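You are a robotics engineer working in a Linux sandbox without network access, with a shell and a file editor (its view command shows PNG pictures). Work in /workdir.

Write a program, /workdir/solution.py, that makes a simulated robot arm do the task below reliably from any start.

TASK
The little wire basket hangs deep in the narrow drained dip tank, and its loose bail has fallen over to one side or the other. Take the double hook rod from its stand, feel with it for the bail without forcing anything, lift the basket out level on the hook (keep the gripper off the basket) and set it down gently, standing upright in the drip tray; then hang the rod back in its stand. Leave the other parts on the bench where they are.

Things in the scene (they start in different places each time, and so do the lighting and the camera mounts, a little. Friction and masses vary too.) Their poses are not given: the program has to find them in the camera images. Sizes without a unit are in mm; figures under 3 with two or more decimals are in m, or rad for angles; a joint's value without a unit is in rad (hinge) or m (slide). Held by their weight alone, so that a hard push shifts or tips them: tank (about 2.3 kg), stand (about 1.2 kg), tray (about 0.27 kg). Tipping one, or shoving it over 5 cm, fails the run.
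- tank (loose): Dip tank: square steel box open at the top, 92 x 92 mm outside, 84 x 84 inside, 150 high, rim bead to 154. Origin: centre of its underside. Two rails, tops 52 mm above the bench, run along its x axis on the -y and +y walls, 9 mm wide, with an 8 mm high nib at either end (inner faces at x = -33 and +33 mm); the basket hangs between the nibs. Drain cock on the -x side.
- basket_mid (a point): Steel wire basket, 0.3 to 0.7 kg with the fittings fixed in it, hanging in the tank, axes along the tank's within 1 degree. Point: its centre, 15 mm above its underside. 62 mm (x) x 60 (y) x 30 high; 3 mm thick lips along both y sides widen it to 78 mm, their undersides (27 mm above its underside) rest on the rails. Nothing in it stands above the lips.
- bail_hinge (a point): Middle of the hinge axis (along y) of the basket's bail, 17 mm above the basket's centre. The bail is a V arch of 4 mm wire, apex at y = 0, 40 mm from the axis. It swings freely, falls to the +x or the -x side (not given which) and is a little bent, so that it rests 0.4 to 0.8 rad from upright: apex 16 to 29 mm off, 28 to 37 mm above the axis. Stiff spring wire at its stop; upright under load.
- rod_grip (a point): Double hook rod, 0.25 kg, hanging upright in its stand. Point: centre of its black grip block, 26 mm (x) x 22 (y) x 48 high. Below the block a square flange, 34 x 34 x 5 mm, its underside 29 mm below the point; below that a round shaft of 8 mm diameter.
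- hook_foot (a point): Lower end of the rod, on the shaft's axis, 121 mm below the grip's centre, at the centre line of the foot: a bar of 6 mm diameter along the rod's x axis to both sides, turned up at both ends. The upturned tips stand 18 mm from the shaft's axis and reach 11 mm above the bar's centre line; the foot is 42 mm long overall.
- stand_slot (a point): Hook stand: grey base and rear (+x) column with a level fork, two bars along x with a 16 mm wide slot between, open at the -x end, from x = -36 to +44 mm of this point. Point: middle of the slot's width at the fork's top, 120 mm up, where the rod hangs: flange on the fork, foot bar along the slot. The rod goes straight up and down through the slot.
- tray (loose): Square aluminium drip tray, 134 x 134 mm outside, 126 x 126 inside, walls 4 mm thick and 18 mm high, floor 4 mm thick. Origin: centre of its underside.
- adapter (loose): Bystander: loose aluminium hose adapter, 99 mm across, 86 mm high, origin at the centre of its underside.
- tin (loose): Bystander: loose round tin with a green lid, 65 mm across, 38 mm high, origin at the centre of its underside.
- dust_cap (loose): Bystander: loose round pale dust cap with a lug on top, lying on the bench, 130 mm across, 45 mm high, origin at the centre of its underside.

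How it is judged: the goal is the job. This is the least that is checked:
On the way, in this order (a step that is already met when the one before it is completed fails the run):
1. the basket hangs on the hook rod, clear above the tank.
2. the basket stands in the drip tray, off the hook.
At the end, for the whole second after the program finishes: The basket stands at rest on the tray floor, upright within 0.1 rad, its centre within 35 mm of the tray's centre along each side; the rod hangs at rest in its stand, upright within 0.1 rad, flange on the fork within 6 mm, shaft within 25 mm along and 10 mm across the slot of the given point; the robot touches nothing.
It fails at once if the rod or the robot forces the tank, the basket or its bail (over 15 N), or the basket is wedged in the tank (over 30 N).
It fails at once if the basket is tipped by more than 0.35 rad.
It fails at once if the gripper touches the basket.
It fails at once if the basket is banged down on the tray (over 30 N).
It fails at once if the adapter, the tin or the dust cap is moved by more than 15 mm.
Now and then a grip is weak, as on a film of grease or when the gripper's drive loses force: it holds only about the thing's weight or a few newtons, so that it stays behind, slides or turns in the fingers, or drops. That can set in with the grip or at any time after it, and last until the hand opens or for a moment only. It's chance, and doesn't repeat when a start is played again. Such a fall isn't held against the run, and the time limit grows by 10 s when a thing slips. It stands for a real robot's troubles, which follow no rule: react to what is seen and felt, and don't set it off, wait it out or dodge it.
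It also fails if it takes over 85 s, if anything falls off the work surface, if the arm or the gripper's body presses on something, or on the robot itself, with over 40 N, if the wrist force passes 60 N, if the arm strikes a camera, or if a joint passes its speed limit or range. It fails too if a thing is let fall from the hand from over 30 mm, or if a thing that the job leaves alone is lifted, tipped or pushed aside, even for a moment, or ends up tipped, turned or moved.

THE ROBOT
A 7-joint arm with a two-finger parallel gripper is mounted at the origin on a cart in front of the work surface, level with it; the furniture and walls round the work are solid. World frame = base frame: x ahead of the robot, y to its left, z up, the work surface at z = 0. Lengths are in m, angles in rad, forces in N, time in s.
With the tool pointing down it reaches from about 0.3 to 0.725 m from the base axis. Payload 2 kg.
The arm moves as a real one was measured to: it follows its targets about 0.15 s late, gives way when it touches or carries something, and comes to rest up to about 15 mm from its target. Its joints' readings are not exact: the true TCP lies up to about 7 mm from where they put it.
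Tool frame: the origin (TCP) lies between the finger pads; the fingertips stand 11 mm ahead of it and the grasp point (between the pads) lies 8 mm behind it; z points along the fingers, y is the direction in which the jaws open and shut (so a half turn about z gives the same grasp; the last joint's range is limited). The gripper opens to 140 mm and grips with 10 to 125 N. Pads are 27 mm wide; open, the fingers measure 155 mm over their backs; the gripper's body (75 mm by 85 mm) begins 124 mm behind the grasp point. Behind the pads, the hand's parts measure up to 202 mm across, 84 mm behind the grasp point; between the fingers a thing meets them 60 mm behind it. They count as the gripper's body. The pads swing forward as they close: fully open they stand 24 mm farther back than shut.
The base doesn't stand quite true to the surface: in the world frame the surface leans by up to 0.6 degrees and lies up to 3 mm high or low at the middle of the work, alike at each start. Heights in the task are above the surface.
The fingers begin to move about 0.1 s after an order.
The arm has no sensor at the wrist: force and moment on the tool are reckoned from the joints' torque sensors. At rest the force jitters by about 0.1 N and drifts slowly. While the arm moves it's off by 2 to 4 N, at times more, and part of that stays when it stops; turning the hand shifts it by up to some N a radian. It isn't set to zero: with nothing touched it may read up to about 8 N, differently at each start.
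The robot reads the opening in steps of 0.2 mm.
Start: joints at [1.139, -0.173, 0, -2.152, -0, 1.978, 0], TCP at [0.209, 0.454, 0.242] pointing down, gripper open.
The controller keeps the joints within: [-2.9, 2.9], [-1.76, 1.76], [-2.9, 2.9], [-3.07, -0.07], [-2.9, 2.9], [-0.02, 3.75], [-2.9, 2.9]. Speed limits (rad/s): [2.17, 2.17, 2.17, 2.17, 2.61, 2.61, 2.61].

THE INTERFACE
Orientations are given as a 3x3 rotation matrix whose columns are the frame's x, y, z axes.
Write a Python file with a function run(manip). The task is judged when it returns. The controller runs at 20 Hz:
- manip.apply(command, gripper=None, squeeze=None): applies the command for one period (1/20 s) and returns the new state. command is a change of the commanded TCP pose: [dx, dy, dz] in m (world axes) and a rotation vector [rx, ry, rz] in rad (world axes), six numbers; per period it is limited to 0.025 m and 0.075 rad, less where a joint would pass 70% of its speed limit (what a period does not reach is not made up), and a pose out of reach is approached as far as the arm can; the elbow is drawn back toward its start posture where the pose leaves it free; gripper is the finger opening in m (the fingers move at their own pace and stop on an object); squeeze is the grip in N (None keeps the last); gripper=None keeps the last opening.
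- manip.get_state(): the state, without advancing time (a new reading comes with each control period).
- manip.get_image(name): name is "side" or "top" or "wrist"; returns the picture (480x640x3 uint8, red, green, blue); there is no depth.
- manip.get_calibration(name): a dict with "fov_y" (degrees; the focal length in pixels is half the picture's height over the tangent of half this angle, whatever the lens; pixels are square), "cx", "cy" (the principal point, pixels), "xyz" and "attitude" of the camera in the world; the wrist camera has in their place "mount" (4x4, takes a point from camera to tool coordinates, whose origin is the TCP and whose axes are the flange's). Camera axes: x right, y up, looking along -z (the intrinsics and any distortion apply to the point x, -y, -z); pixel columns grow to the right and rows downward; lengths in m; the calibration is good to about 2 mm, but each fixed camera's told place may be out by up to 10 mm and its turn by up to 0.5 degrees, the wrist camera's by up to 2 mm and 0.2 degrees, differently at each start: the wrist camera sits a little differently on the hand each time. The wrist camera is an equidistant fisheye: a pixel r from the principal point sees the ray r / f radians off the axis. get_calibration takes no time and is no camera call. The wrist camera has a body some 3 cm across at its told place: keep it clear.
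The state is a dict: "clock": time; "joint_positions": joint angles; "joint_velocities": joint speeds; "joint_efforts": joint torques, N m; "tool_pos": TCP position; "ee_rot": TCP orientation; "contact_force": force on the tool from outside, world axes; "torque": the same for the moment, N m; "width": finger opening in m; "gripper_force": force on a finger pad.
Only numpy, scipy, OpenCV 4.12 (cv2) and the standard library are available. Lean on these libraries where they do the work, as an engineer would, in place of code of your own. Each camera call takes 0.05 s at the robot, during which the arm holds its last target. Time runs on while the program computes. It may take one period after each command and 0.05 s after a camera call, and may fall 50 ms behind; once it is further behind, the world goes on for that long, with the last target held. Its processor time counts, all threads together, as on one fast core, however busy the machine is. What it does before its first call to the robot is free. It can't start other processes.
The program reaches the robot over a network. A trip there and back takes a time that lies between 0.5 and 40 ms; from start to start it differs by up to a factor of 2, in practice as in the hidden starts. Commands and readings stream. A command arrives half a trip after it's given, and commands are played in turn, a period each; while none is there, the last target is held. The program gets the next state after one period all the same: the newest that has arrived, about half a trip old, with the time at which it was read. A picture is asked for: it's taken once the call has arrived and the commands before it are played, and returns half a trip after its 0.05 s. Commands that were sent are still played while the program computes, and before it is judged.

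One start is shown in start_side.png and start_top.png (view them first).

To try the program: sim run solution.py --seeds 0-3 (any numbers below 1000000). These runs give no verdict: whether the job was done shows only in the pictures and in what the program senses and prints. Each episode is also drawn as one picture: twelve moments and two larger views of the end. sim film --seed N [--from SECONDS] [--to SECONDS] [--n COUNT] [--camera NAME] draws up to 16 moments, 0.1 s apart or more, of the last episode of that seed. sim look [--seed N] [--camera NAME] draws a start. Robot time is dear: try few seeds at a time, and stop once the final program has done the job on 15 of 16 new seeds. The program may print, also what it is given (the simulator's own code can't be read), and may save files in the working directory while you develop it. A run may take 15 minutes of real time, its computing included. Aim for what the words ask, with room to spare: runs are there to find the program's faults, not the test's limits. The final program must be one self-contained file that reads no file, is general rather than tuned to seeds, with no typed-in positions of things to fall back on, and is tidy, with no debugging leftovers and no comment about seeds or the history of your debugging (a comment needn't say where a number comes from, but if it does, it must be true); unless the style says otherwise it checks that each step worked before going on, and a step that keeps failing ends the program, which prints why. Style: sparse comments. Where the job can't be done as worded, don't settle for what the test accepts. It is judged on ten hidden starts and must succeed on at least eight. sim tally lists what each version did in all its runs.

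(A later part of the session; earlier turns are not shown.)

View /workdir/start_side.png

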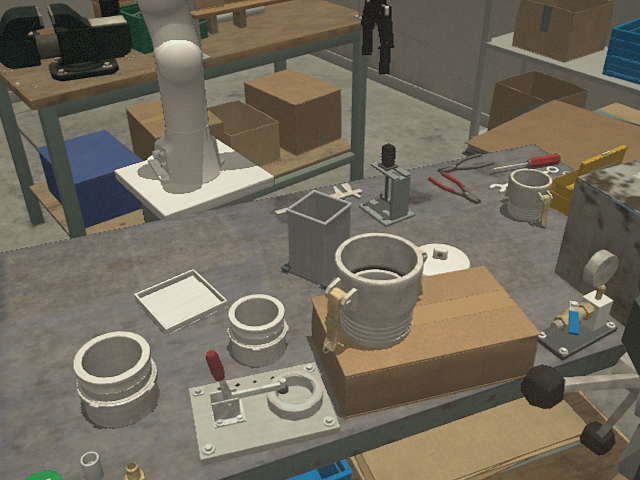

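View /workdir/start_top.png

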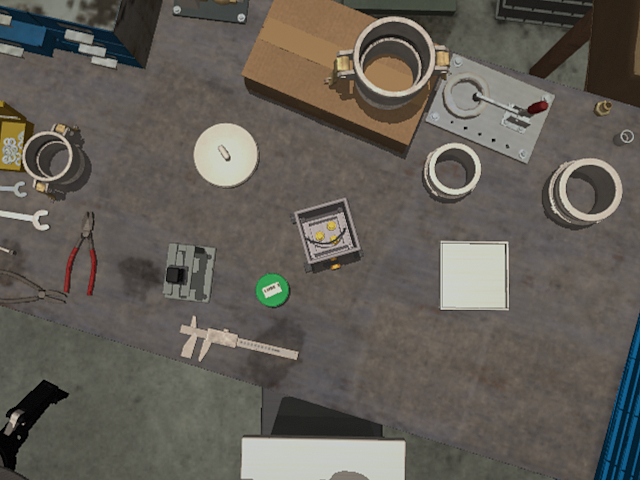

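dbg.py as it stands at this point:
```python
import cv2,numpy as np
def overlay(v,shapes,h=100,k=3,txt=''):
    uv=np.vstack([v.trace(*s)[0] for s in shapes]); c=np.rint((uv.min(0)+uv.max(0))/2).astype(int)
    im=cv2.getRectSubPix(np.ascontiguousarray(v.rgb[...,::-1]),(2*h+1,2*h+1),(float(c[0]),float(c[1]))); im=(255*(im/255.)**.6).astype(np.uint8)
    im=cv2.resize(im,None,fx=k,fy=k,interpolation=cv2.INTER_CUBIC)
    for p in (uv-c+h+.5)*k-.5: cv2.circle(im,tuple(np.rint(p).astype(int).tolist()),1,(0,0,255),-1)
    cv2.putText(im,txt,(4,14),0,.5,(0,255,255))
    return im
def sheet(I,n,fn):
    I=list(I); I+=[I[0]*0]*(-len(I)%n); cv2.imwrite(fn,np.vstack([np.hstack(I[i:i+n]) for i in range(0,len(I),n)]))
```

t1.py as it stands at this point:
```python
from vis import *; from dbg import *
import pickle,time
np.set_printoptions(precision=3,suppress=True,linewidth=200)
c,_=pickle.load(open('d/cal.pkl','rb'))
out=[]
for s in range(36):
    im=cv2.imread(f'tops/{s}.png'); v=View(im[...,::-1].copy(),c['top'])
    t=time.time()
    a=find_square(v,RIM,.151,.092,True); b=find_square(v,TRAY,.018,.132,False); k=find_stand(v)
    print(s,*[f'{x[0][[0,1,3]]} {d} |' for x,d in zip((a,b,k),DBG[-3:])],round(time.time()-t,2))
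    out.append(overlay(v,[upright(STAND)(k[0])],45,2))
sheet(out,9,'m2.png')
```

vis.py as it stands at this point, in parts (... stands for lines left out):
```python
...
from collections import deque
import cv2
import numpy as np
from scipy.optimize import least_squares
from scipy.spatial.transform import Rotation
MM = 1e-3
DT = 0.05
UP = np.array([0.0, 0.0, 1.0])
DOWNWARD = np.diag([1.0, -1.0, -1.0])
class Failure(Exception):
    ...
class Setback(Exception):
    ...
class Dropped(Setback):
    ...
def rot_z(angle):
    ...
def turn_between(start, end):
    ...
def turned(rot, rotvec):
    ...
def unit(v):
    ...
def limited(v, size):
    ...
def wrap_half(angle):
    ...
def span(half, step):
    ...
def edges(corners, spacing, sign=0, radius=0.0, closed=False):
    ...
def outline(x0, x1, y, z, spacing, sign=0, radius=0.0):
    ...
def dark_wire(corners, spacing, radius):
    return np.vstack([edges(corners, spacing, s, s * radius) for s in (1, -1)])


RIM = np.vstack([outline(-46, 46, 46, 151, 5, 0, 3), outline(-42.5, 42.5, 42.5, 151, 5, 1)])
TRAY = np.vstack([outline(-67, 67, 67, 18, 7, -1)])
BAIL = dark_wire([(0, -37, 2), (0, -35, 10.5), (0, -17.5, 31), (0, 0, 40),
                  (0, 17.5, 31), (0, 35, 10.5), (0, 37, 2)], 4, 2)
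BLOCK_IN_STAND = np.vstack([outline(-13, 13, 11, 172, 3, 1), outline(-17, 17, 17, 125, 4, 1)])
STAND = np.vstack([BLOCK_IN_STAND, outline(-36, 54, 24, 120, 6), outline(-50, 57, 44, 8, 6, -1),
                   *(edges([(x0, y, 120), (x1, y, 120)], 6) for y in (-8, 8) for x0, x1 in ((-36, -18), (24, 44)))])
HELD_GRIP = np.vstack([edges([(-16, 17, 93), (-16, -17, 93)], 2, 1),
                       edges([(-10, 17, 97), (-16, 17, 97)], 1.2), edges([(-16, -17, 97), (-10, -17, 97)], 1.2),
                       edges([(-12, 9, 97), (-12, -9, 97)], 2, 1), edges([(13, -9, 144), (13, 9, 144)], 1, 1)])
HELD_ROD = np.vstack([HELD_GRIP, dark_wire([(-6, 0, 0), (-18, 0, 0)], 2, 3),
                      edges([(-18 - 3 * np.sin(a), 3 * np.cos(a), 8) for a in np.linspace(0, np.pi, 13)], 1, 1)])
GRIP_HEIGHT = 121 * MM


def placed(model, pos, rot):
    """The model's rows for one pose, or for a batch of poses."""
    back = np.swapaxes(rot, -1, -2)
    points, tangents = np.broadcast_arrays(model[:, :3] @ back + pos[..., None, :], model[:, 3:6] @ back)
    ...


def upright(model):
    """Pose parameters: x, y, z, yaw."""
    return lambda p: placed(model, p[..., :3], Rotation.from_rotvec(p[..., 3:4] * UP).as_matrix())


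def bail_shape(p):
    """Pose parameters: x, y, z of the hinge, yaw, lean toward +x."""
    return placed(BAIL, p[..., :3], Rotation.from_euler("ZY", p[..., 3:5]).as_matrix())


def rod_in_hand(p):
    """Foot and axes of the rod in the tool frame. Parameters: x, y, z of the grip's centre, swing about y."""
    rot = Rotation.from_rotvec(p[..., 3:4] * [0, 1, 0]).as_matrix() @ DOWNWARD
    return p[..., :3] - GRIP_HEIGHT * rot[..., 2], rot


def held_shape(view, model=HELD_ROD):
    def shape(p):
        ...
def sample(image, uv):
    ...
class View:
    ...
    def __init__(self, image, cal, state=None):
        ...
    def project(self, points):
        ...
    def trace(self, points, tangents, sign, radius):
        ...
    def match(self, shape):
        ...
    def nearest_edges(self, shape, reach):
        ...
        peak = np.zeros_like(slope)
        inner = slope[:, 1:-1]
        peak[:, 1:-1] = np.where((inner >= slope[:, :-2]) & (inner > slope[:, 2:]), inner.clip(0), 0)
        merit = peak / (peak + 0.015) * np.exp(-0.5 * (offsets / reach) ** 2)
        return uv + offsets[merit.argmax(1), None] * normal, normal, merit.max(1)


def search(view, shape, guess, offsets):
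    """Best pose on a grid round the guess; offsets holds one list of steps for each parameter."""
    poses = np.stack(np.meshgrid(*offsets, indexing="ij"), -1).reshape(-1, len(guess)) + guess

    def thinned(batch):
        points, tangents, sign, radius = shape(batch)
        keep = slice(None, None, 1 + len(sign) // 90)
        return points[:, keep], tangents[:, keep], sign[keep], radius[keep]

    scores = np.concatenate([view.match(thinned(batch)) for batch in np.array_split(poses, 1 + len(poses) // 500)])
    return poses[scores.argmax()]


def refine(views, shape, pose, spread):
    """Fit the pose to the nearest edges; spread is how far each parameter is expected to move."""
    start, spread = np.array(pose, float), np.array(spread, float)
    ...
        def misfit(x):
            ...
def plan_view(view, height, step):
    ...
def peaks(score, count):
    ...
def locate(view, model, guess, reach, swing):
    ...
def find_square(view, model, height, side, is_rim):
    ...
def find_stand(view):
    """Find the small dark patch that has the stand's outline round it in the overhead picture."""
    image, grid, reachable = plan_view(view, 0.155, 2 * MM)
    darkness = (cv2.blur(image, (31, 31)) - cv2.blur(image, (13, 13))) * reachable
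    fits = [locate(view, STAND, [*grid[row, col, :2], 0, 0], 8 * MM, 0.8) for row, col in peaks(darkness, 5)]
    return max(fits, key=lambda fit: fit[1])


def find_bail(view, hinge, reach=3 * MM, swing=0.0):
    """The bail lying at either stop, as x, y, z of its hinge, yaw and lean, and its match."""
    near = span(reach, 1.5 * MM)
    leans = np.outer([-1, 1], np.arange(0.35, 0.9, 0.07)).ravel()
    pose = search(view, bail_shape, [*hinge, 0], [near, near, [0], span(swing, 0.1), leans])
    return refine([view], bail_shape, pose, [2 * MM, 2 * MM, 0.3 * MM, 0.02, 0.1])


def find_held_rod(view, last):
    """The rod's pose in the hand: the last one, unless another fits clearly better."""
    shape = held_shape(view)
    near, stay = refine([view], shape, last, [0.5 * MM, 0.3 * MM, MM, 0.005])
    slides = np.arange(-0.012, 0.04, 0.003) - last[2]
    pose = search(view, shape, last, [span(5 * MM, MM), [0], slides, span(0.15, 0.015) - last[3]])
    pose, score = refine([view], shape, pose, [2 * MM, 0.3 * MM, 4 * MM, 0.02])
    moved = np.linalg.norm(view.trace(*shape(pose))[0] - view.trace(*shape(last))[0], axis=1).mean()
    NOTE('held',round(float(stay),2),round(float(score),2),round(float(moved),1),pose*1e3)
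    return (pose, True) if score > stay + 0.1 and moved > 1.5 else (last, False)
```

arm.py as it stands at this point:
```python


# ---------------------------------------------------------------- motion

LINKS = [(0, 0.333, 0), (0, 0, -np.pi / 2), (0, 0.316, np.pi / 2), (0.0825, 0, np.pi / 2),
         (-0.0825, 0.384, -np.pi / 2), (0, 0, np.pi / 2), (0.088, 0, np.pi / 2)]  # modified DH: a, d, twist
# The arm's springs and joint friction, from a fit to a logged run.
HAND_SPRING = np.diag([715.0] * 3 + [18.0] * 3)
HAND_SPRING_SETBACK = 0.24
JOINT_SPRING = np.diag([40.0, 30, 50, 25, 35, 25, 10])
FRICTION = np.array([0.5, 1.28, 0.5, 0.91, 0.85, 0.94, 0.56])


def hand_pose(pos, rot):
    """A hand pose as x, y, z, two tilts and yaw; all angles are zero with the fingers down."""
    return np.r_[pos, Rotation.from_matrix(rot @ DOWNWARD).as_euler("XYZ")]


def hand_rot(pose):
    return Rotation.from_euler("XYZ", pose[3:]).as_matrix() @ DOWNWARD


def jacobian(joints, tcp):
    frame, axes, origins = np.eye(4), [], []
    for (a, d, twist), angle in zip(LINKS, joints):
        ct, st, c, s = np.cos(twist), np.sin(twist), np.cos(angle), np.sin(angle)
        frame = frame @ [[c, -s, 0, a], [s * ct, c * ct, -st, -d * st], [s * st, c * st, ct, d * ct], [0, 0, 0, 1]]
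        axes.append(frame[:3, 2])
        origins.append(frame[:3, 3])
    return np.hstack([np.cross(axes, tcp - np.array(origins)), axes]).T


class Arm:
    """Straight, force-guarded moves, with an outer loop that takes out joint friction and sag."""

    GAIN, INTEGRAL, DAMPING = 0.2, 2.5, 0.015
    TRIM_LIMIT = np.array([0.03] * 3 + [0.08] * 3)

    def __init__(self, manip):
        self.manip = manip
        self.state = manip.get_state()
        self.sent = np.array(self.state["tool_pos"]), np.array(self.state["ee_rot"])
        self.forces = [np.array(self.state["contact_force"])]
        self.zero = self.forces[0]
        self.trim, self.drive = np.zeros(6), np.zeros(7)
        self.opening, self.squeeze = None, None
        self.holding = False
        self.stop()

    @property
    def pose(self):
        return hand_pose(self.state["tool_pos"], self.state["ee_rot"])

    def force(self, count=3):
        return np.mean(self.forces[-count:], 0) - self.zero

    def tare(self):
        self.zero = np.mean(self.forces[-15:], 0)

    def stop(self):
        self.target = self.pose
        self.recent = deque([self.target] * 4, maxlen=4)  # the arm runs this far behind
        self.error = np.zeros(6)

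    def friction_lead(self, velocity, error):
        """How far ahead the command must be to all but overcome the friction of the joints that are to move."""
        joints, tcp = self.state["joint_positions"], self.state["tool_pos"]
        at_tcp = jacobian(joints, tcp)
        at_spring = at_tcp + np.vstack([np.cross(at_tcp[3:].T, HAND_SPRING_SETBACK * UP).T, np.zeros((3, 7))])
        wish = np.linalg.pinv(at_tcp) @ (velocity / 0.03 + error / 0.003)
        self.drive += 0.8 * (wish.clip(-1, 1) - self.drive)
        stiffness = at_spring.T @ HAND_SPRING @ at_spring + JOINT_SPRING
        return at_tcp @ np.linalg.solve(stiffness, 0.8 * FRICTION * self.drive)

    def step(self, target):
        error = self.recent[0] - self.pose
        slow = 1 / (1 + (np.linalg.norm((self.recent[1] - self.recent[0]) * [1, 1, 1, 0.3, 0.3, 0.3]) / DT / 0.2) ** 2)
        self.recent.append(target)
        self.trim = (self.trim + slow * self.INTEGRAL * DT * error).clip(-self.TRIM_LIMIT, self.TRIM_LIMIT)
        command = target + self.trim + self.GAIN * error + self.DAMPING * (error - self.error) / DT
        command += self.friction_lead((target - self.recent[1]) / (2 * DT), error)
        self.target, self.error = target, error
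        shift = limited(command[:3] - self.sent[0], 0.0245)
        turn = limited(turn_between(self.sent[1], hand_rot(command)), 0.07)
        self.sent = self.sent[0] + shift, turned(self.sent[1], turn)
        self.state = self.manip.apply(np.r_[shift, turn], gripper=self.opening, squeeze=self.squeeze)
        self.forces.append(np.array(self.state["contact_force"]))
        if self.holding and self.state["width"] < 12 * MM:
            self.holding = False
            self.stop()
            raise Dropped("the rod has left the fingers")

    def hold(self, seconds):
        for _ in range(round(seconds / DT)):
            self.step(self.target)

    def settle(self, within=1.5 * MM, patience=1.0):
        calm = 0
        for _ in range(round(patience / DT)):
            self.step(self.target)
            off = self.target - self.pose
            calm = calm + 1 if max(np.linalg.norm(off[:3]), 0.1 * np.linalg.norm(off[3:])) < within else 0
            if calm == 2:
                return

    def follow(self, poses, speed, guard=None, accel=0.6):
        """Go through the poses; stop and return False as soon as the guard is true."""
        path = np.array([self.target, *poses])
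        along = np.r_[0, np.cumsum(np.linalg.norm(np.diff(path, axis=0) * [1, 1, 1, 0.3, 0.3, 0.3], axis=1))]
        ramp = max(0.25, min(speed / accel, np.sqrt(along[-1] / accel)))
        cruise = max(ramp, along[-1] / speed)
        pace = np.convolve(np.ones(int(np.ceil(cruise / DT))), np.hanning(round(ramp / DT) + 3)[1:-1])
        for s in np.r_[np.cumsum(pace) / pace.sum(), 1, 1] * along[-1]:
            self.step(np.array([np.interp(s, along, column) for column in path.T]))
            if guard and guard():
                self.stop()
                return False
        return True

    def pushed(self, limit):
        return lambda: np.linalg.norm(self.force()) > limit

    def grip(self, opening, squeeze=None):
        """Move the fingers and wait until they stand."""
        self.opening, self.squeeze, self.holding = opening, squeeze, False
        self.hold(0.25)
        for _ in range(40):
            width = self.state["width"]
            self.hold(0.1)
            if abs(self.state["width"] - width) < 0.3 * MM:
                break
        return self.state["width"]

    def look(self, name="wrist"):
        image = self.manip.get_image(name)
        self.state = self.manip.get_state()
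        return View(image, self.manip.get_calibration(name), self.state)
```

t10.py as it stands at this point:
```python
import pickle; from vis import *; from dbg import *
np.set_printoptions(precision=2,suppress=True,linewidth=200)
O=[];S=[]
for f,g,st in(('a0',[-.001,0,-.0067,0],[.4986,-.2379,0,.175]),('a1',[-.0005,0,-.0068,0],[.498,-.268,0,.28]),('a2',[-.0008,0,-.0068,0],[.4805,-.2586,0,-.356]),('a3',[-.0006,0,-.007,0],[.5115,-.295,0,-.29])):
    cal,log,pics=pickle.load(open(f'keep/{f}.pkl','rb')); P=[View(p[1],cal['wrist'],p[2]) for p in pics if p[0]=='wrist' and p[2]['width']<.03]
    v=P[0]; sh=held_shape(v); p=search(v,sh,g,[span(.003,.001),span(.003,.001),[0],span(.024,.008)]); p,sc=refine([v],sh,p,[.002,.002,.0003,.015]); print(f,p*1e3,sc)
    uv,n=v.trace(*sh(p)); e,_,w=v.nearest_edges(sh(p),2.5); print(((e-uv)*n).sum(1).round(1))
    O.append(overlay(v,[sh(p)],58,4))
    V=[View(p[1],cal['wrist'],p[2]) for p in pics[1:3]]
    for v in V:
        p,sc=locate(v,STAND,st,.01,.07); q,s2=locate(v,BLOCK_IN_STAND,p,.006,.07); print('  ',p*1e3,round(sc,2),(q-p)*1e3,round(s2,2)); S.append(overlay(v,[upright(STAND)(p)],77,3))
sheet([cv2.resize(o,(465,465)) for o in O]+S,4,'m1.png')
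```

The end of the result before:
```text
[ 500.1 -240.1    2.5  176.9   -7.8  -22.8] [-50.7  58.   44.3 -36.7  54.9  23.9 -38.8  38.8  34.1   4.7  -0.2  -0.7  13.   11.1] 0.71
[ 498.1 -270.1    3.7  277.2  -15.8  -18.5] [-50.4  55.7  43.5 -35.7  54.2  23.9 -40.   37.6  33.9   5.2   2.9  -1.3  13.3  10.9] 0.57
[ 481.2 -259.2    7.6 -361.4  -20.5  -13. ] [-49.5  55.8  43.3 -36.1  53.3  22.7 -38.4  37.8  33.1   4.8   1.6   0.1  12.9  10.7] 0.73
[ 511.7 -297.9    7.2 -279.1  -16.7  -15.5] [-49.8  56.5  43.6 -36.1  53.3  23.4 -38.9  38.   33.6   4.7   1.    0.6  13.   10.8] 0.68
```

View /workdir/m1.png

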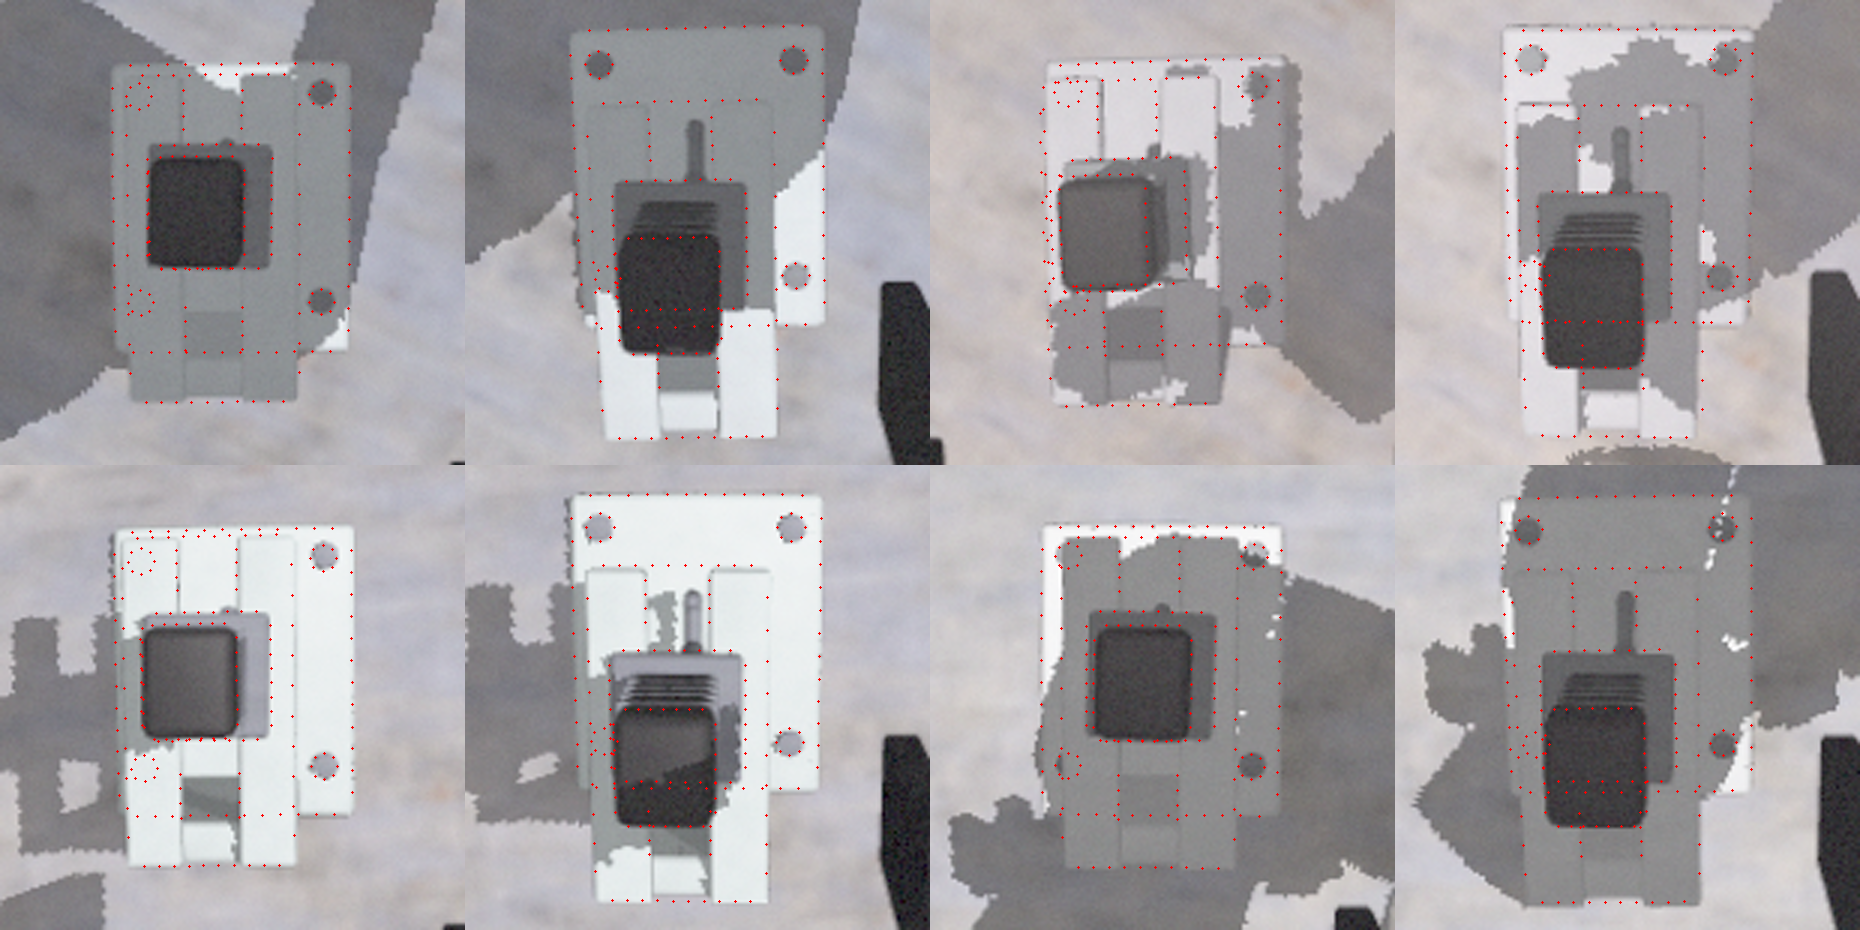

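```bash
cd /workdir; python3 - <<'E'
s=open('vis.py').read()
a=s.index('BLOCK_IN_STAND =');b=s.index('HELD_GRIP =')
s=s[:a]+'''HUNG_ROD = np.vstack([outline(-13, 13, 11, 172, 3, 1), outline(-17, 17, 17, 124.5, 5, 1)])
STAND = np.vstack([HUNG_ROD, outline(-36.3, 54.3, 24, 120, 6), outline(-50, 57, 44, 8, 7, -1),
                   *(edges([(x0, y, 120), (x1, y, 120)], 6) for y in (-8, 8) for x0, x1 in ((-36, -18), (24, 44))),
                   *(dark_arc(x, y, 10, 4.8, 0, 2 * np.pi, 6) for x in (-39, 38.5) for y in (-34, 34))])
'''+s[b:]
s=s.replace('''edges([(-18 - 3 * np.sin(a), 3 * np.cos(a), 8) for a in np.linspace(0, np.pi, 13)], 1, 1)''','dark_arc(-18, 0, 8, 3, np.pi / 2, 3 * np.pi / 2, 12)')
s=s.replace('''

RIM =''','''

def dark_arc(x, y, z, radius, start, end, count):
    return edges([(x + radius * np.cos(a), y + radius * np.sin(a), z) for a in np.linspace(start, end, count + 1)], 9, 1)


RIM =''',1)
s=s.replace('''def bail_shape''','''def leaning_stand(p):
    """Pose parameters: x, y, z, yaw, and two small tilts about the fork's top."""
    rot = Rotation.from_euler("ZYX", p[3:]).as_matrix()
    return placed(STAND, p[:3] + 0.12 * (UP - rot[:, 2]), rot)


def bail_shape''')
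s=s.replace("edges([(-16, 17, 93), (-16, -17, 93)], 2, 1)","edges([(-16.3, 17, 93), (-16.3, -17, 93)], 2, 1)").replace("(-12, 9, 97), (-12, -9, 97)","(-11.7, 9, 97), (-11.7, -9, 97)")
a=s.index('def find_held_rod')
s=s[:a]+'''def find_held_rod(view, last):
    """The rod's pose in the hand, and whether it has moved: the last pose stands unless another fits clearly better."""
    rod, grip = held_shape(view), held_shape(view, HELD_GRIP)
    near, stay = refine([view], grip, last, [0.3 * MM, 0.3 * MM, 0.5 * MM, 0.004])
    NOTE('held',stay,(near-last)*1e3)
    if stay > 0.75:
        return last, False
    slides = np.arange(-12 * MM, 36 * MM, 2 * MM) - last[2]
    pose = search(view, rod, last, [span(8 * MM, MM), [0], slides, span(0.3, 0.015) - last[3]])
    pose, _ = refine([view], rod, pose, [2 * MM, 0.3 * MM, 3 * MM, 0.02])
    NOTE('wide',view.match(grip(pose)),pose*1e3)
    return (pose, True) if view.match(grip(pose)) > stay + 0.12 else (last, False)
'''
open('vis.py','w').write(s)
s=open('arm.py').read()
s=s.replace("error / 0.003","error / 0.006").replace("0.2, 2.5, 0.015","0.15, 2.3, 0.02")
open('arm.py','w').write(s)
E
cat > t10.py <<'E'
import pickle,time; import vis; from vis import *; from dbg import *
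np.set_printoptions(precision=1,suppress=True,linewidth=200)
L=[]; vis.NOTE=lambda *a:L.append(a)
S=[]
for f,g,st in(('a0',[-.001,0,-.0067,0],[.4986,-.2379,0,.175]),('a1',[-.0005,0,-.0068,0],[.498,-.268,0,.28]),('a2',[-.0008,0,-.0068,0],[.4805,-.2586,0,-.356]),('a3',[-.0006,0,-.007,0],[.5115,-.295,0,-.29])):
    cal,log,pics=pickle.load(open(f'keep/{f}.pkl','rb')); P=[View(p[1],cal['wrist'],p[2]) for p in pics if p[0]=='wrist' and p[2]['width']<.03 and (f!='a1' or p[2]['clock']<25)]
    v=P[0]; sh=held_shape(v); p=search(v,sh,g,[span(.003,.001),span(.003,.001),[0],span(.024,.008)]); p,sc=refine([v],sh,p,[.002,.002,.002,.015]); print(f,p*1e3,sc)
    L.clear(); print([find_held_rod(v,p)[1] for v in P].count(True),[round(float(l[1]),2) for l in L])
    for dz,da in((.002,0),(.003,0),(.005,0),(.012,0),(-.005,0),(0,.02),(0,.05)):
        L.clear();t=time.time();r=[find_held_rod(v,p+[0,0,dz,da]) for v in P[::2]]; print('  ',dz,da,sum(x[1] for x in r),len(r),np.abs([x[0]-p for x in r]).max(0)*1e3,round((time.time()-t)/len(r),2))
    V=[View(p[1],cal['wrist'],p[2]) for p in pics[1:3]]
    p,sc=locate(V[0],STAND,st,.01,.07); print('  ',p*1e3,sc)
    p,sc=refine(V,leaning_stand,[*p,0,0],[.005]*3+[.05,.02,.02]);q,s2=refine(V,upright(HUNG_ROD),p[:4],[.003,.003,.0005,.03]); print('  ',p*1e3,round(sc,2),(q-p[:4])*1e3,round(s2,2)); S+=[overlay(v,[leaning_stand(p)],77,3) for v in V]
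sheet(S,4,'m1.png')
E
python3 t10.py; sed -i 's/DBG\[-3:\]/[round(float(x[1]),2) for x in (a,b,k)]/' t1.py; python3 t1.py | cut -d'|' -f3 | paste - - - -
```

```text
a0 [-0.6 -0.3 -7.3 -6. ] 0.9138830114896889
1 [0.87, 0.85, 0.56, 0.64, 0.76, 0.81, 0.7, 0.82, 0.8, 0.79, 0.81, 0.83, 0.83, 0.8, 0.86, 0.86, 0.86, 0.87]
   0.002 0 1 8 [0.4 0.1 2.  0.6] 0.11
   0.003 0 1 8 [0.4 0.1 3.  0.6] 0.1
   0.005 0 1 8 [0.3 0.  5.  2.8] 0.31
   0.012 0 8 8 [0.5 0.1 1.3 4.8] 0.59
   -0.005 0 1 8 [0.1 0.  5.  1.5] 0.16
   0 0.02 1 8 [ 0.4  0.1  0.9 20. ] 0.09
   0 0.05 1 8 [ 0.4  0.1  0.9 50. ] 0.09
   [ 498.8 -240.     3.1  175. ] 0.57106484890138
   [ 498.5 -238.5    4.6  179.6   -7.4  -14.7] 0.67 [ -0.3   1.2  -0.5 -23.1] 0.77
a1 [  1.5   0.9  -7.3 -12.3] 0.8264602195542711
0 [0.76, 0.76, 0.75, 0.81, 0.77, 0.79]
   0.002 0 0 3 [0. 0. 2. 0.] 0.14
   0.003 0 0 3 [0. 0. 3. 0.] 0.16
   0.005 0 0 3 [0. 0. 5. 0.] 0.32
   0.012 0 3 3 [ 6.   0.8 16.  89.8] 0.44
   -0.005 0 1 3 [ 0.4  0.1  5.  10. ] 0.18
   0 0.02 0 3 [ 0.  0.  0. 20.] 0.16
   0 0.05 0 3 [ 0.  0.  0. 50.] 0.16
   [ 496.3 -268.5   -3.5  278.9] 0.4272959178385998
   [ 496.5 -269.    -1.4  268.2   -4.8  -13.5] 0.48 [ 0.5  0.1 -0.1 16. ] 0.2
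a2 [ 0.2 -0.3 -7.9  0.8] 0.865117523454333
0 [0.82, 0.82, 0.79, 0.76, 0.78, 0.8, 0.72, 0.72, 0.74, 0.74, 0.79, 0.74, 0.74]
   0.002 0 0 5 [0. 0. 2. 0.] 0.1
   0.003 0 0 5 [0. 0. 3. 0.] 0.11
   0.005 0 0 5 [0. 0. 5. 0.] 0.36
   0.012 0 5 5 [0.4 0.2 1.3 3.9] 0.43
   -0.005 0 3 5 [0.4 0.2 5.  3.9] 0.45
   0 0.02 0 5 [ 0.  0.  0. 20.] 0.22
   0 0.05 0 5 [ 0.  0.  0. 50.] 0.2
   [ 480.3 -258.6   -1.1 -357.1] 0.7074186235032652
   [ 480.8 -257.8    1.8 -364.6   -3.1  -11.8] 0.67 [ 0.2  0.5 -0.  -0.9] 0.73
a3 [ 0.6 -0.1 -6.5  1.8] 0.8445240407601755
0 [0.85, 0.82, 0.79, 0.8, 0.8, 0.8, 0.81, 0.79, 0.8, 0.81, 0.8, 0.79, 0.81]
   0.002 0 0 7 [0. 0. 2. 0.] 0.02
   0.003 0 0 7 [0. 0. 3. 0.] 0.02
   0.005 0 0 7 [0. 0. 5. 0.] 0.02
   0.012 0 7 7 [0.5 0.1 1.2 6. ] 0.48
   -0.005 0 0 7 [0. 0. 5. 0.] 0.02
   0 0.02 0 7 [ 0.  0.  0. 20.] 0.02
   0 0.05 0 7 [ 0.  0.  0. 50.] 0.02
   [ 511.4 -295.1   -0.8 -298.8] 0.6383340168215069
   [ 511.3 -295.5    3.2 -288.9   -6.8  -17. ] 0.62 [ 0.1  0.7 -0.  -5.8] 0.8
 [ 0.503 -0.232  0.171] 0.68 	 [ 0.534 -0.239  0.282] 0.61 	 [ 0.512 -0.239 -0.321] 0.65 	 [ 0.539 -0.281 -0.262] 0.58 
 [ 0.521 -0.24  -0.228] 0.56 	 [ 0.475  0.266 -0.366] 0.6 	 [ 0.561  0.291 -0.15 ] 0.54 	 [ 0.549 -0.23   0.251] 0.63 
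 [ 0.524  0.276 -0.081] 0.68 	 [0.526 0.281 0.331] 0.67 	 [ 0.519 -0.193  0.298] 0.68 	 [ 0.466  0.306 -0.303] 0.69 
 [ 0.533 -0.211 -0.33 ] 0.68 	 [ 0.56  -0.226 -0.384] 0.59 	 [0.498 0.282 0.193] 0.67 	 [ 0.514  0.249 -0.112] 0.57 
 [ 0.484 -0.233  0.28 ] 0.54 	 [0.498 0.269 0.118] 0.64 	 [0.542 0.269 0.08 ] 0.66 	 [0.49  0.293 0.044] 0.67 
 [0.501 0.26  0.417] 0.62 	 [ 0.481 -0.209  0.044] 0.51 	 [0.494 0.306 0.26 ] 0.49 	 [ 0.527 -0.226 -0.254] 0.7 
 [ 0.539 -0.24  -0.334] 0.54 	 [ 0.489 -0.249  0.211] 0.7 	 [ 0.491 -0.223 -0.126] 0.52 	 [ 0.507 -0.197 -0.262] 0.59 
 [ 0.52  -0.211  0.384] 0.64 	 [ 0.46  -0.269 -0.078] 0.58 	 [ 0.548  0.294 -0.325] 0.67 	 [ 0.546 -0.25  -0.261] 0.55 
 [0.517 0.321 0.138] 0.52 	 [ 0.469 -0.264  0.052] 0.46 	 [0.516 0.3   0.357] 0.49 	 [0.479 0.249 0.32 ] 0.7
```

View /workdir/m1.png

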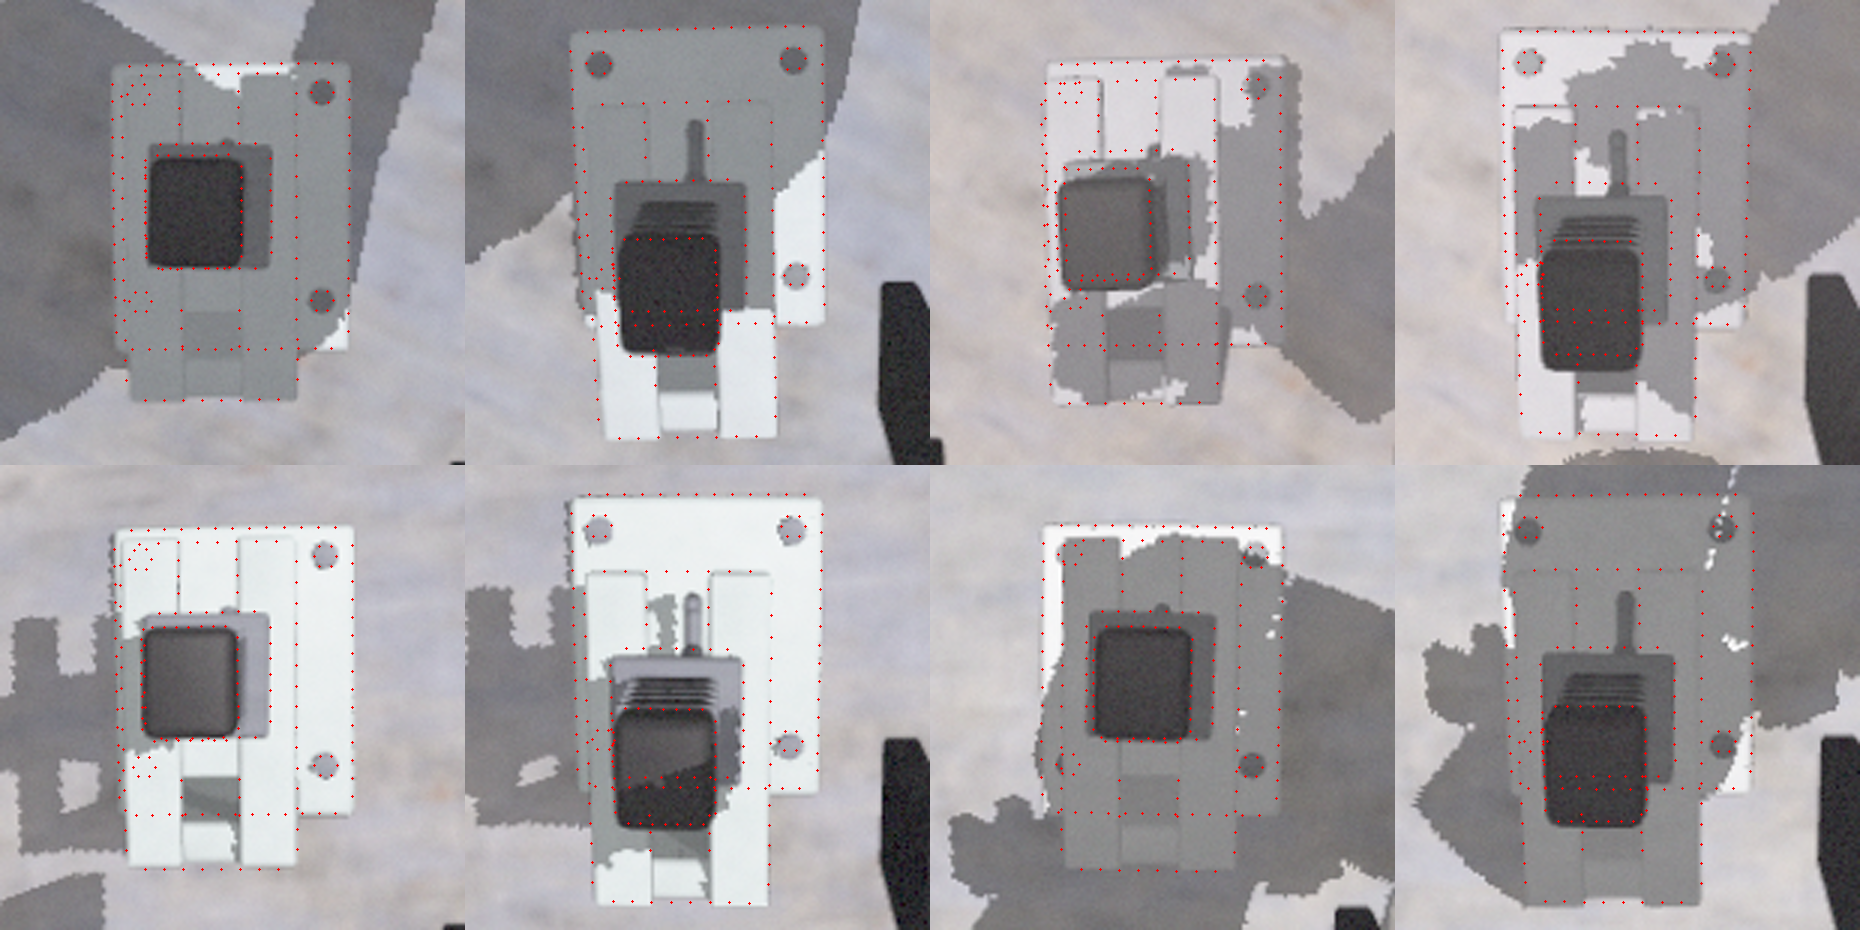

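```bash
cd /workdir; python3 - <<'E'
s=open('vis.py').read()
s=s.replace("STAND = np.vstack([HUNG_ROD, outline(-36.3, 54.3, 24, 120, 6), outline(-50, 57, 44, 8, 7, -1),","STAND = np.vstack([outline(-36.3, 54.3, 24, 120, 6), outline(-50, 57, 44, 10, 7, -1),").replace("dark_arc(x, y, 10, 4.8","dark_arc(x, y, 11, 4.8")
a=s.index('HELD_GRIP =');b=s.index('GRIP_HEIGHT')
s=s[:a]+'''STAND_WITH_ROD = np.vstack([STAND, HUNG_ROD])
BLOCK_TOP = edges([(13, -8, 144), (13, 8, 144)], 1, 1)  # its far edge, seen between the fingers
HELD_ROD = np.vstack([BLOCK_TOP, edges([(-11.7, 9, 97), (-11.7, -9, 97)], 2, 1),
                      edges([(-16.3, 17, 93), (-16.3, -17, 93)], 2, 1),
                      edges([(-10, 17, 97), (-16, 17, 97)], 1.2), edges([(-16, -17, 97), (-10, -17, 97)], 1.2),
                      dark_wire([(-6, 0, 0), (-18, 0, 0)], 2, 3), dark_arc(-18, 0, 8, 3, np.pi / 2, 3 * np.pi / 2, 12)])
'''+s[b:]
s=s.replace("locate(view, STAND, [*grid","locate(view, STAND_WITH_ROD, [*grid")
s=s.replace('''def search(view, shape, guess, offsets):
    """Best pose on a grid round the guess; offsets holds one list of steps for each parameter."""
    poses = np.stack(np.meshgrid(*offsets, indexing="ij"), -1).reshape(-1, len(guess)) + guess
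''','''def search(views, shape, guess, offsets, cost=0.0):
    """Best pose on a grid round the guess, with a list of steps and a cost per unit for each parameter."""
    steps = np.stack(np.meshgrid(*offsets, indexing="ij"), -1).reshape(-1, len(guess))
''').replace('''    scores = np.concatenate([view.match(thinned(batch)) for batch in np.array_split(poses, 1 + len(poses) // 500)])
    return poses[scores.argmax()]''','''    batches = map(thinned, np.array_split(steps + guess, 1 + len(steps) // 200))
    scores = np.concatenate([np.mean([view.match(batch) for view in views], 0) for batch in batches])
    return guess + steps[np.argmax(scores - np.abs(steps * cost).sum(1))]''').replace("search(view,","search([view],")
a=s.index('def find_held_rod')
s=s[:a]+'''def find_hung_rod(views, guess):
    """The stand, the rod that hangs somewhere along its slot, and the rod's match."""
    near = span(6 * MM, 1.5 * MM)
    stand = search(views, upright(STAND), guess, [near, near, [0], [0]])
    stand = refine(views, leaning_stand, [*stand, 0, 0], [4 * MM, 4 * MM, 3 * MM, 0.05, 0.02, 0.02])[0][:4]
    near = span(12 * MM, 1.5 * MM)
    rod = search(views, upright(HUNG_ROD), stand, [near, near, [0], [0]])
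    return stand, *refine(views, upright(HUNG_ROD), rod, [3 * MM, 3 * MM, 2 * MM, 0.03])


def block_top_shift(view, held):
    """How many pixels the top of the grip block lies from where this pose in the hand puts it."""
    shape = held_shape(view, BLOCK_TOP)(held)
    edge, normal, merit = view.nearest_edges(shape, 4.0)
    shifts = ((edge - view.trace(*shape)[0]) * normal).sum(1)
    return abs(np.median(shifts[merit > 0.4])) if np.mean(merit > 0.4) > 0.3 else np.inf


def find_held_rod(view, last):
    """The rod's pose in the hand after it has slid or swung."""
    shape = held_shape(view)
    slides = np.arange(-12 * MM, 36 * MM, 2 * MM) - last[2]
    pose = search([view], shape, last, [span(6 * MM, 1.5 * MM), [0], slides, span(0.3, 0.02)], [10, 0, 0, 0.4])
    return refine([view], shape, pose, [2 * MM, 0.3 * MM, 3 * MM, 0.02])
'''
open('vis.py','w').write(s)
E
cat > t10.py <<'E'
import pickle,time; import vis; from vis import *; from dbg import *
np.set_printoptions(precision=1,suppress=True,linewidth=200)
for f,g,st in(('a0',[-.001,0,-.0067,0],[.4986,-.2379,0,.175]),('a1',[-.0005,0,-.0068,0],[.498,-.268,0,.28]),('a2',[-.0008,0,-.0068,0],[.4805,-.2586,0,-.356]),('a3',[-.0006,0,-.007,0],[.5115,-.295,0,-.29])):
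    cal,log,pics=pickle.load(open(f'keep/{f}.pkl','rb')); P=[View(p[1],cal['wrist'],p[2]) for p in pics if p[0]=='wrist' and p[2]['width']<.03 and (f!='a1' or p[2]['clock']<25)]
    v=P[0]; sh=held_shape(v); p=search([v],sh,g,[span(.003,.001),span(.003,.001),[0],span(.024,.008)]); p,sc=refine([v],sh,p,[.002,.002,.002,.015]); print(f,p*1e3,sc,'true z',(v.tcp+v.hand@p[:3])[2]*1e3-149)
    for dz,da in((0,0),(.003,0),(.012,0),(-.005,0),(0,.05),(.02,.1)):
        q=p+[0,0,dz,da];t=time.time();r=[find_held_rod(v,q) for v in P[::2]]; print('  ',dz,da,np.array([block_top_shift(v,q) for v in P]),np.abs([x[0]-p for x in r]).max(0)*1e3,round(min(x[1] for x in r),2),round((time.time()-t)/len(r),2))
    V=[View(p[1],cal['wrist'],p[2]) for p in pics[1:3]]
    p,sc=locate(V[0],STAND_WITH_ROD,st,.01,.07); print('  ',p*1e3,sc)
    for vs in (V,V[1:]):
        p,q,s2=find_hung_rod(vs,p); print('  ',p*1e3,(q-p[:4])*1e3,round(s2,2))
E
python3 t10.py
```

```text
a0 [-0.6 -0.4 -7.3 -6.2] 0.9223100481980164 true z 0.9375121091683241
   0 0 [0. 0. 0. 0. 0. 0. 0. 0. 0. 0. 0. 0. 0. 0. 0. 0.] [0.6 0.1 1.4 2.7] 0.73 0.21
   0.003 0 [2.4 2.4 2.4 2.4 2.4 2.4 2.4 2.4 2.4 2.4 2.4 2.4 2.4 2.4 2.4 2.4] [0.6 0.1 1.4 2.7] 0.73 0.2
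   0.012 0 [0.2 1.4 0.  0.1 1.  0.2 2.  1.1 1.  1.  0.2 1.6 0.  0.8 0.  0.2] [0.6 0.1 1.4 2.7] 0.73 0.21
   -0.005 0 [2.  0.1 1.4 3.8 inf 3.8 inf 2.2 inf 2.  3.8 3.8 inf 0.8 0.1 1. ] [0.6 0.1 1.4 2.7] 0.73 0.2
   0 0.05 [1.6 1.6 1.6 1.6 1.6 1.6 1.6 1.6 1.6 1.6 1.6 1.6 1.6 1.6 1.6 1.6] [0.7 0.1 1.7 5.9] 0.73 0.2
   0.02 0.1 [inf 0.2 1.1 1.4 0.6 0.4 0.6 0.4 1.4 1.4 0.6 0.8 0.6 0.4 0.4 0.4] [0.6 0.1 1.4 2.9] 0.73 0.21
   [ 498.6 -238.     0.4  178.5] 0.5914092094580924
   [ 498.7 -238.5    4.4  182. ] [ -0.4   1.1  -1.3 -19.6] 0.79
   [ 499.2 -237.8    3.9  176.8] [ -1.3   0.6   0.1 -26.5] 0.79
a1 [  1.5   0.9  -7.3 -12.5] 0.8365583598038168 true z -0.21349513681425947
   0 0 [0.2 0.6 0.6 0.2 0.2 0.4] [ 6.   0.8 16.1 89.8] 0.84 0.2
   0.003 0 [2.6 1.8 1.6 2.6 2.6 2. ] [ 6.   0.8 16.1 89.8] 0.84 0.22
   0.012 0 [0.2 1.4 0.6 1.4 0.4 1.4] [ 6.   0.8 16.1 89.8] 0.84 0.2
   -0.005 0 [3.8 inf inf 3.8 3.8 2.2] [ 6.   0.8 16.1 89.8] 0.84 0.21
   0 0.05 [1.3 1.  0.8 1.6 1.6 1. ] [ 5.9  0.8 16.  89.5] 0.84 0.2
   0.02 0.1 [0.2 0.7 inf 0.1 0.9 0.8] [ 6.   0.8 16.1 89.8] 0.84 0.19
   [ 496.4 -268.5   -3.6  280.4] 0.43474321835917895
   [ 496.5 -269.1   -1.3  270. ] [ 2.1  0.8  0.5 -1.3] 0.43
   [ 497.6 -269.4   -3.3  272.5] [2.4 1.2 1.8 5.9] 0.72
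a2 [ 0.2 -0.3 -8.   0.8] 0.8714065653646577 true z -0.31615780131076576
   0 0 [0.2 0.5 0.4 0.1 0.2 0.4 0.1 0.4 0.4 0.2] [0.4 0.1 1.3 3.7] 0.81 0.19
   0.003 0 [2.6 1.8 2.2 2.2 2.4 1.9 2.2 2.  1.9 2.4] [0.4 0.1 1.3 3.7] 0.81 0.19
   0.012 0 [1.6 0.5 0.8 0.6 0.1 inf 0.8 0.6 1.1 1.5] [0.4 0.1 1.3 3.7] 0.81 0.21
   -0.005 0 [0.2 inf 3.8 3.8 3.8 1.2 3.8 3.8 1.2 3.8] [0.4 0.1 1.3 3.7] 0.81 0.21
   0 0.05 [1.7 1.  1.1 1.4 1.4 1.1 1.4 1.2 1.  1.6] [0.5 0.1 1.4 4.3] 0.81 0.2
   0.02 0.1 [1.  1.  0.2 1.  0.  1.  0.8 0.2 1.6 1. ] [0.4 0.1 1.3 3.7] 0.81 0.19
   [ 480.4 -258.6   -1.9 -357.5] 0.7085335322165031
   [ 480.2 -258.3   -2.2 -361. ] [ 0.8  1.2  5.1 -4.6] 0.75
   [ 482.5 -259.    -1.4 -365.9] [0.2 0.7 0.7 3.9] 0.6
a3 [ 0.7 -0.1 -6.4  1.7] 0.8530326349873355 true z 0.5992377797477673
   0 0 [0.  0.  0.2 0.  0.2 0.  0.2 0.2 0.  0.2 0.2 0.2 0.2] [0.2 0.1 0.6 3. ] 0.85 0.22
   0.003 0 [2.2 2.2 2.2 2.2 2.2 2.2 2.2 2.2 2.2 2.2 2.2 2.2 2.2] [0.2 0.1 0.6 3. ] 0.85 0.24
   0.012 0 [0.2 1.2 0.4 0.8 0.4 inf inf 0.6 0.2 1.2 inf 1.2 inf] [0.2 0.1 0.6 3. ] 0.85 0.22
   -0.005 0 [1.6 inf inf inf 0.8 3.4 inf inf 3.4 inf inf inf inf] [0.2 0.1 0.6 3. ] 0.85 0.2
   0 0.05 [1.4 1.4 1.4 1.4 1.4 1.5 1.4 1.4 1.6 1.4 1.4 1.4 1.4] [0.4 0.  1.2 5.7] 0.85 0.19
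   0.02 0.1 [0.  inf 1.8 1.8 1.2 1.8 1.2 1.2 0.8 0.2 1.8 0.8 0.8] [0.2 0.1 0.6 3. ] 0.85 0.21
   [ 511.4 -295.1   -0.8 -295.3] 0.6462186827054915
   [ 510.3 -296.3    2.2 -274.5] [  1.1   1.5   1.  -15.2] 0.81
   [ 512.7 -297.     2.8 -275.8] [-0.   1.7 -0.3 -8. ] 0.76
```

```bash
cd /workdir; python3 - <<'E'
s=open('vis.py').read()
a=s.index('HELD_ROD =');b=s.index('GRIP_HEIGHT')
s=s[:a]+'''HELD_GRIP = np.vstack([BLOCK_TOP, edges([(-11.7, 9, 97), (-11.7, -9, 97)], 2, 1),
                       edges([(-16.3, 17, 93), (-16.3, -17, 93)], 2, 1),
                       edges([(-10, 17, 97), (-16, 17, 97)], 1.2), edges([(-16, -17, 97), (-10, -17, 97)], 1.2)])
HELD_ROD = np.vstack([HELD_GRIP, dark_wire([(-6, 0, 0), (-18, 0, 0)], 2, 3),
                      dark_arc(-18, 0, 8, 3, np.pi / 2, 3 * np.pi / 2, 12)])
'''+s[b:]
a=s.index('def block_top_shift')
s=s[:a]+'''def block_top_shift(view, held):
    """How many pixels the top of the grip block lies from where this pose in the hand puts it."""
    uv, normal = view.trace(*held_shape(view, BLOCK_TOP)(held))
    offsets = span(8, 0.25)
    profile = np.median(sample(view.shade, uv[:, None] + offsets[:, None] * normal[:, None]), 0)
    brighter = profile > profile[0] + 0.25
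    return abs(offsets[brighter.argmax()]) if brighter.any() else np.inf


def find_held_rod(view, last, foot_hidden):
    """The rod's pose in the hand after it has slid or swung."""
    shape = held_shape(view, HELD_GRIP if foot_hidden else HELD_ROD)
    slides = np.arange(-12 * MM, 36 * MM, 2 * MM) - last[2]
    swings = [0] if foot_hidden else span(0.3, 0.02)
    pose = search([view], shape, last, [span(6 * MM, 1.5 * MM), [0], slides, swings], [10, 0, 0, 0.4])
    return refine([view], shape, pose, [MM, 0.3 * MM, 2 * MM, 0.003 if foot_hidden else 0.015])[0]
'''
s=s.replace('''    brighter = profile > profile[0] + 0.25
    return abs(offsets[brighter.argmax()]) if brighter.any() else np.inf''','''    rise = profile[8:] - profile[:-8]
    first = np.argmax(rise > 0.2)
    return abs(offsets[4 + first + rise[first:first + 12].argmax()]) if rise.max() > 0.2 else np.inf''')
open('vis.py','w').write(s)
s=open('t10.py').read()
s=s.replace("r=[find_held_rod(v,q) for v in P[::2]]","r=[(find_held_rod(v,q,v.tcp[2]<.25 and abs(v.tcp[1])<.1),0) for v in P]").split("    V=[View")[0]
open('t10.py','w').write(s)
E
python3 t10.py
```

```text
a0 [-0.6 -0.4 -7.3 -6.2] 0.9223100481980164 true z 0.9375121091683241
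   0 0 [0. 0. 0. 0. 0. 0. 0. 0. 0. 0. 0. 0. 0. 0. 0. 0.] [ 1.1  0.3  3.  10. ] 0 0.16
   0.003 0 [2.2 2.5 2.2 2.5 2.2 2.2 2.2 2.5 2.2 2.2 2.5 2.2 2.5 2.2 2.2 2.2] [ 1.1  0.3  3.  10. ] 0 0.16
   0.012 0 [inf inf inf inf inf inf inf inf inf inf inf inf inf inf inf inf] [ 1.1  0.3  3.  10. ] 0 0.18
   -0.005 0 [4. 4. 4. 4. 4. 4. 4. 4. 4. 4. 4. 4. 4. 4. 4. 4.] [ 1.1  0.3  3.  10. ] 0 0.18
   0 0.05 [1.5 1.5 1.5 1.5 1.5 1.8 1.5 1.8 1.5 1.5 1.5 1.5 1.5 1.5 1.5 1.5] [ 3.4  0.6  9.5 49.7] 0 0.19
   0.02 0.1 [inf inf inf inf inf inf inf inf inf inf inf inf inf inf inf inf] [  5.4   0.6   8.1 100.5] 0 0.17
a1 [  1.5   0.9  -7.3 -12.5] 0.8365583598038168 true z -0.21349513681425947
   0 0 [0.2 0.5 0.5 0.2 0.2 0.2] [0.2 0.2 0.7 4.9] 0 0.24
   0.003 0 [2.8 2.  1.8 2.2 2.5 2.2] [0.2 0.2 0.7 4.9] 0 0.19
   0.012 0 [inf  7.  7. inf inf inf] [0.2 0.2 0.7 4.9] 0 0.19
   -0.005 0 [3.8 4.5 4.5 4.2 4.2 4.2] [0.2 0.2 0.7 4.9] 0 0.19
   0 0.05 [1.8 1.  1.  1.8 1.8 1. ] [ 3.3  0.5  8.8 49.3] 0 0.2
   0.02 0.1 [inf inf inf inf inf inf] [ 5.4  0.3  7.8 99.3] 0 0.19
a2 [ 0.2 -0.3 -8.   0.8] 0.8714065653646577 true z -0.31615780131076576
   0 0 [0.2 0.5 0.5 0.2 0.5 0.5 0.2 0.2 0.5 0.2] [0.4 0.1 1.3 4. ] 0 0.21
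   0.003 0 [2.5 1.8 2.  2.2 2.  1.8 2.2 2.  2.  2. ] [0.4 0.1 1.3 4. ] 0 0.19
   0.012 0 [inf  7. inf inf inf  7.  7.  7.  7.  7.] [0.4 0.1 1.3 4. ] 0 0.16
   -0.005 0 [4.5 4.5 4.5 4.5 4.2 4.5 4.2 4.2 4.5 4.2] [0.4 0.1 1.3 4. ] 0 0.17
   0 0.05 [1.8 1.  1.  1.2 1.  1.  1.2 1.2 1.  1.2] [0.9 0.3 2.3 6.8] 0 0.16
   0.02 0.1 [inf inf inf inf inf inf inf inf inf inf] [0.4 0.1 1.3 4. ] 0 0.19
a3 [ 0.7 -0.1 -6.4  1.7] 0.8530326349873355 true z 0.5992377797477673
   0 0 [0.  0.  0.2 0.  0.  0.  0.  0.2 0.  0.2 0.2 0.  0. ] [0.2 0.1 0.5 2.7] 0 0.19
   0.003 0 [2.2 2.2 2.2 2.2 2.2 2.2 2.2 2.2 2.2 2.2 2.2 2.2 2.2] [0.2 0.1 0.5 2.7] 0 0.18
   0.012 0 [inf inf inf inf inf inf inf inf inf inf inf inf inf] [0.2 0.1 0.5 2.7] 0 0.17
   -0.005 0 [4. 4. 4. 4. 4. 4. 4. 4. 4. 4. 4. 4. 4.] [0.2 0.1 0.5 2.7] 0 0.17
   0 0.05 [1.5 1.5 1.2 1.5 1.5 1.5 1.5 1.5 1.5 1.5 1.5 1.5 1.5] [0.7 0.1 1.9 7.9] 0 0.18
   0.02 0.1 [inf inf inf inf inf inf inf inf inf inf inf inf inf] [0.2 0.1 0.5 2.7] 0 0.19
```

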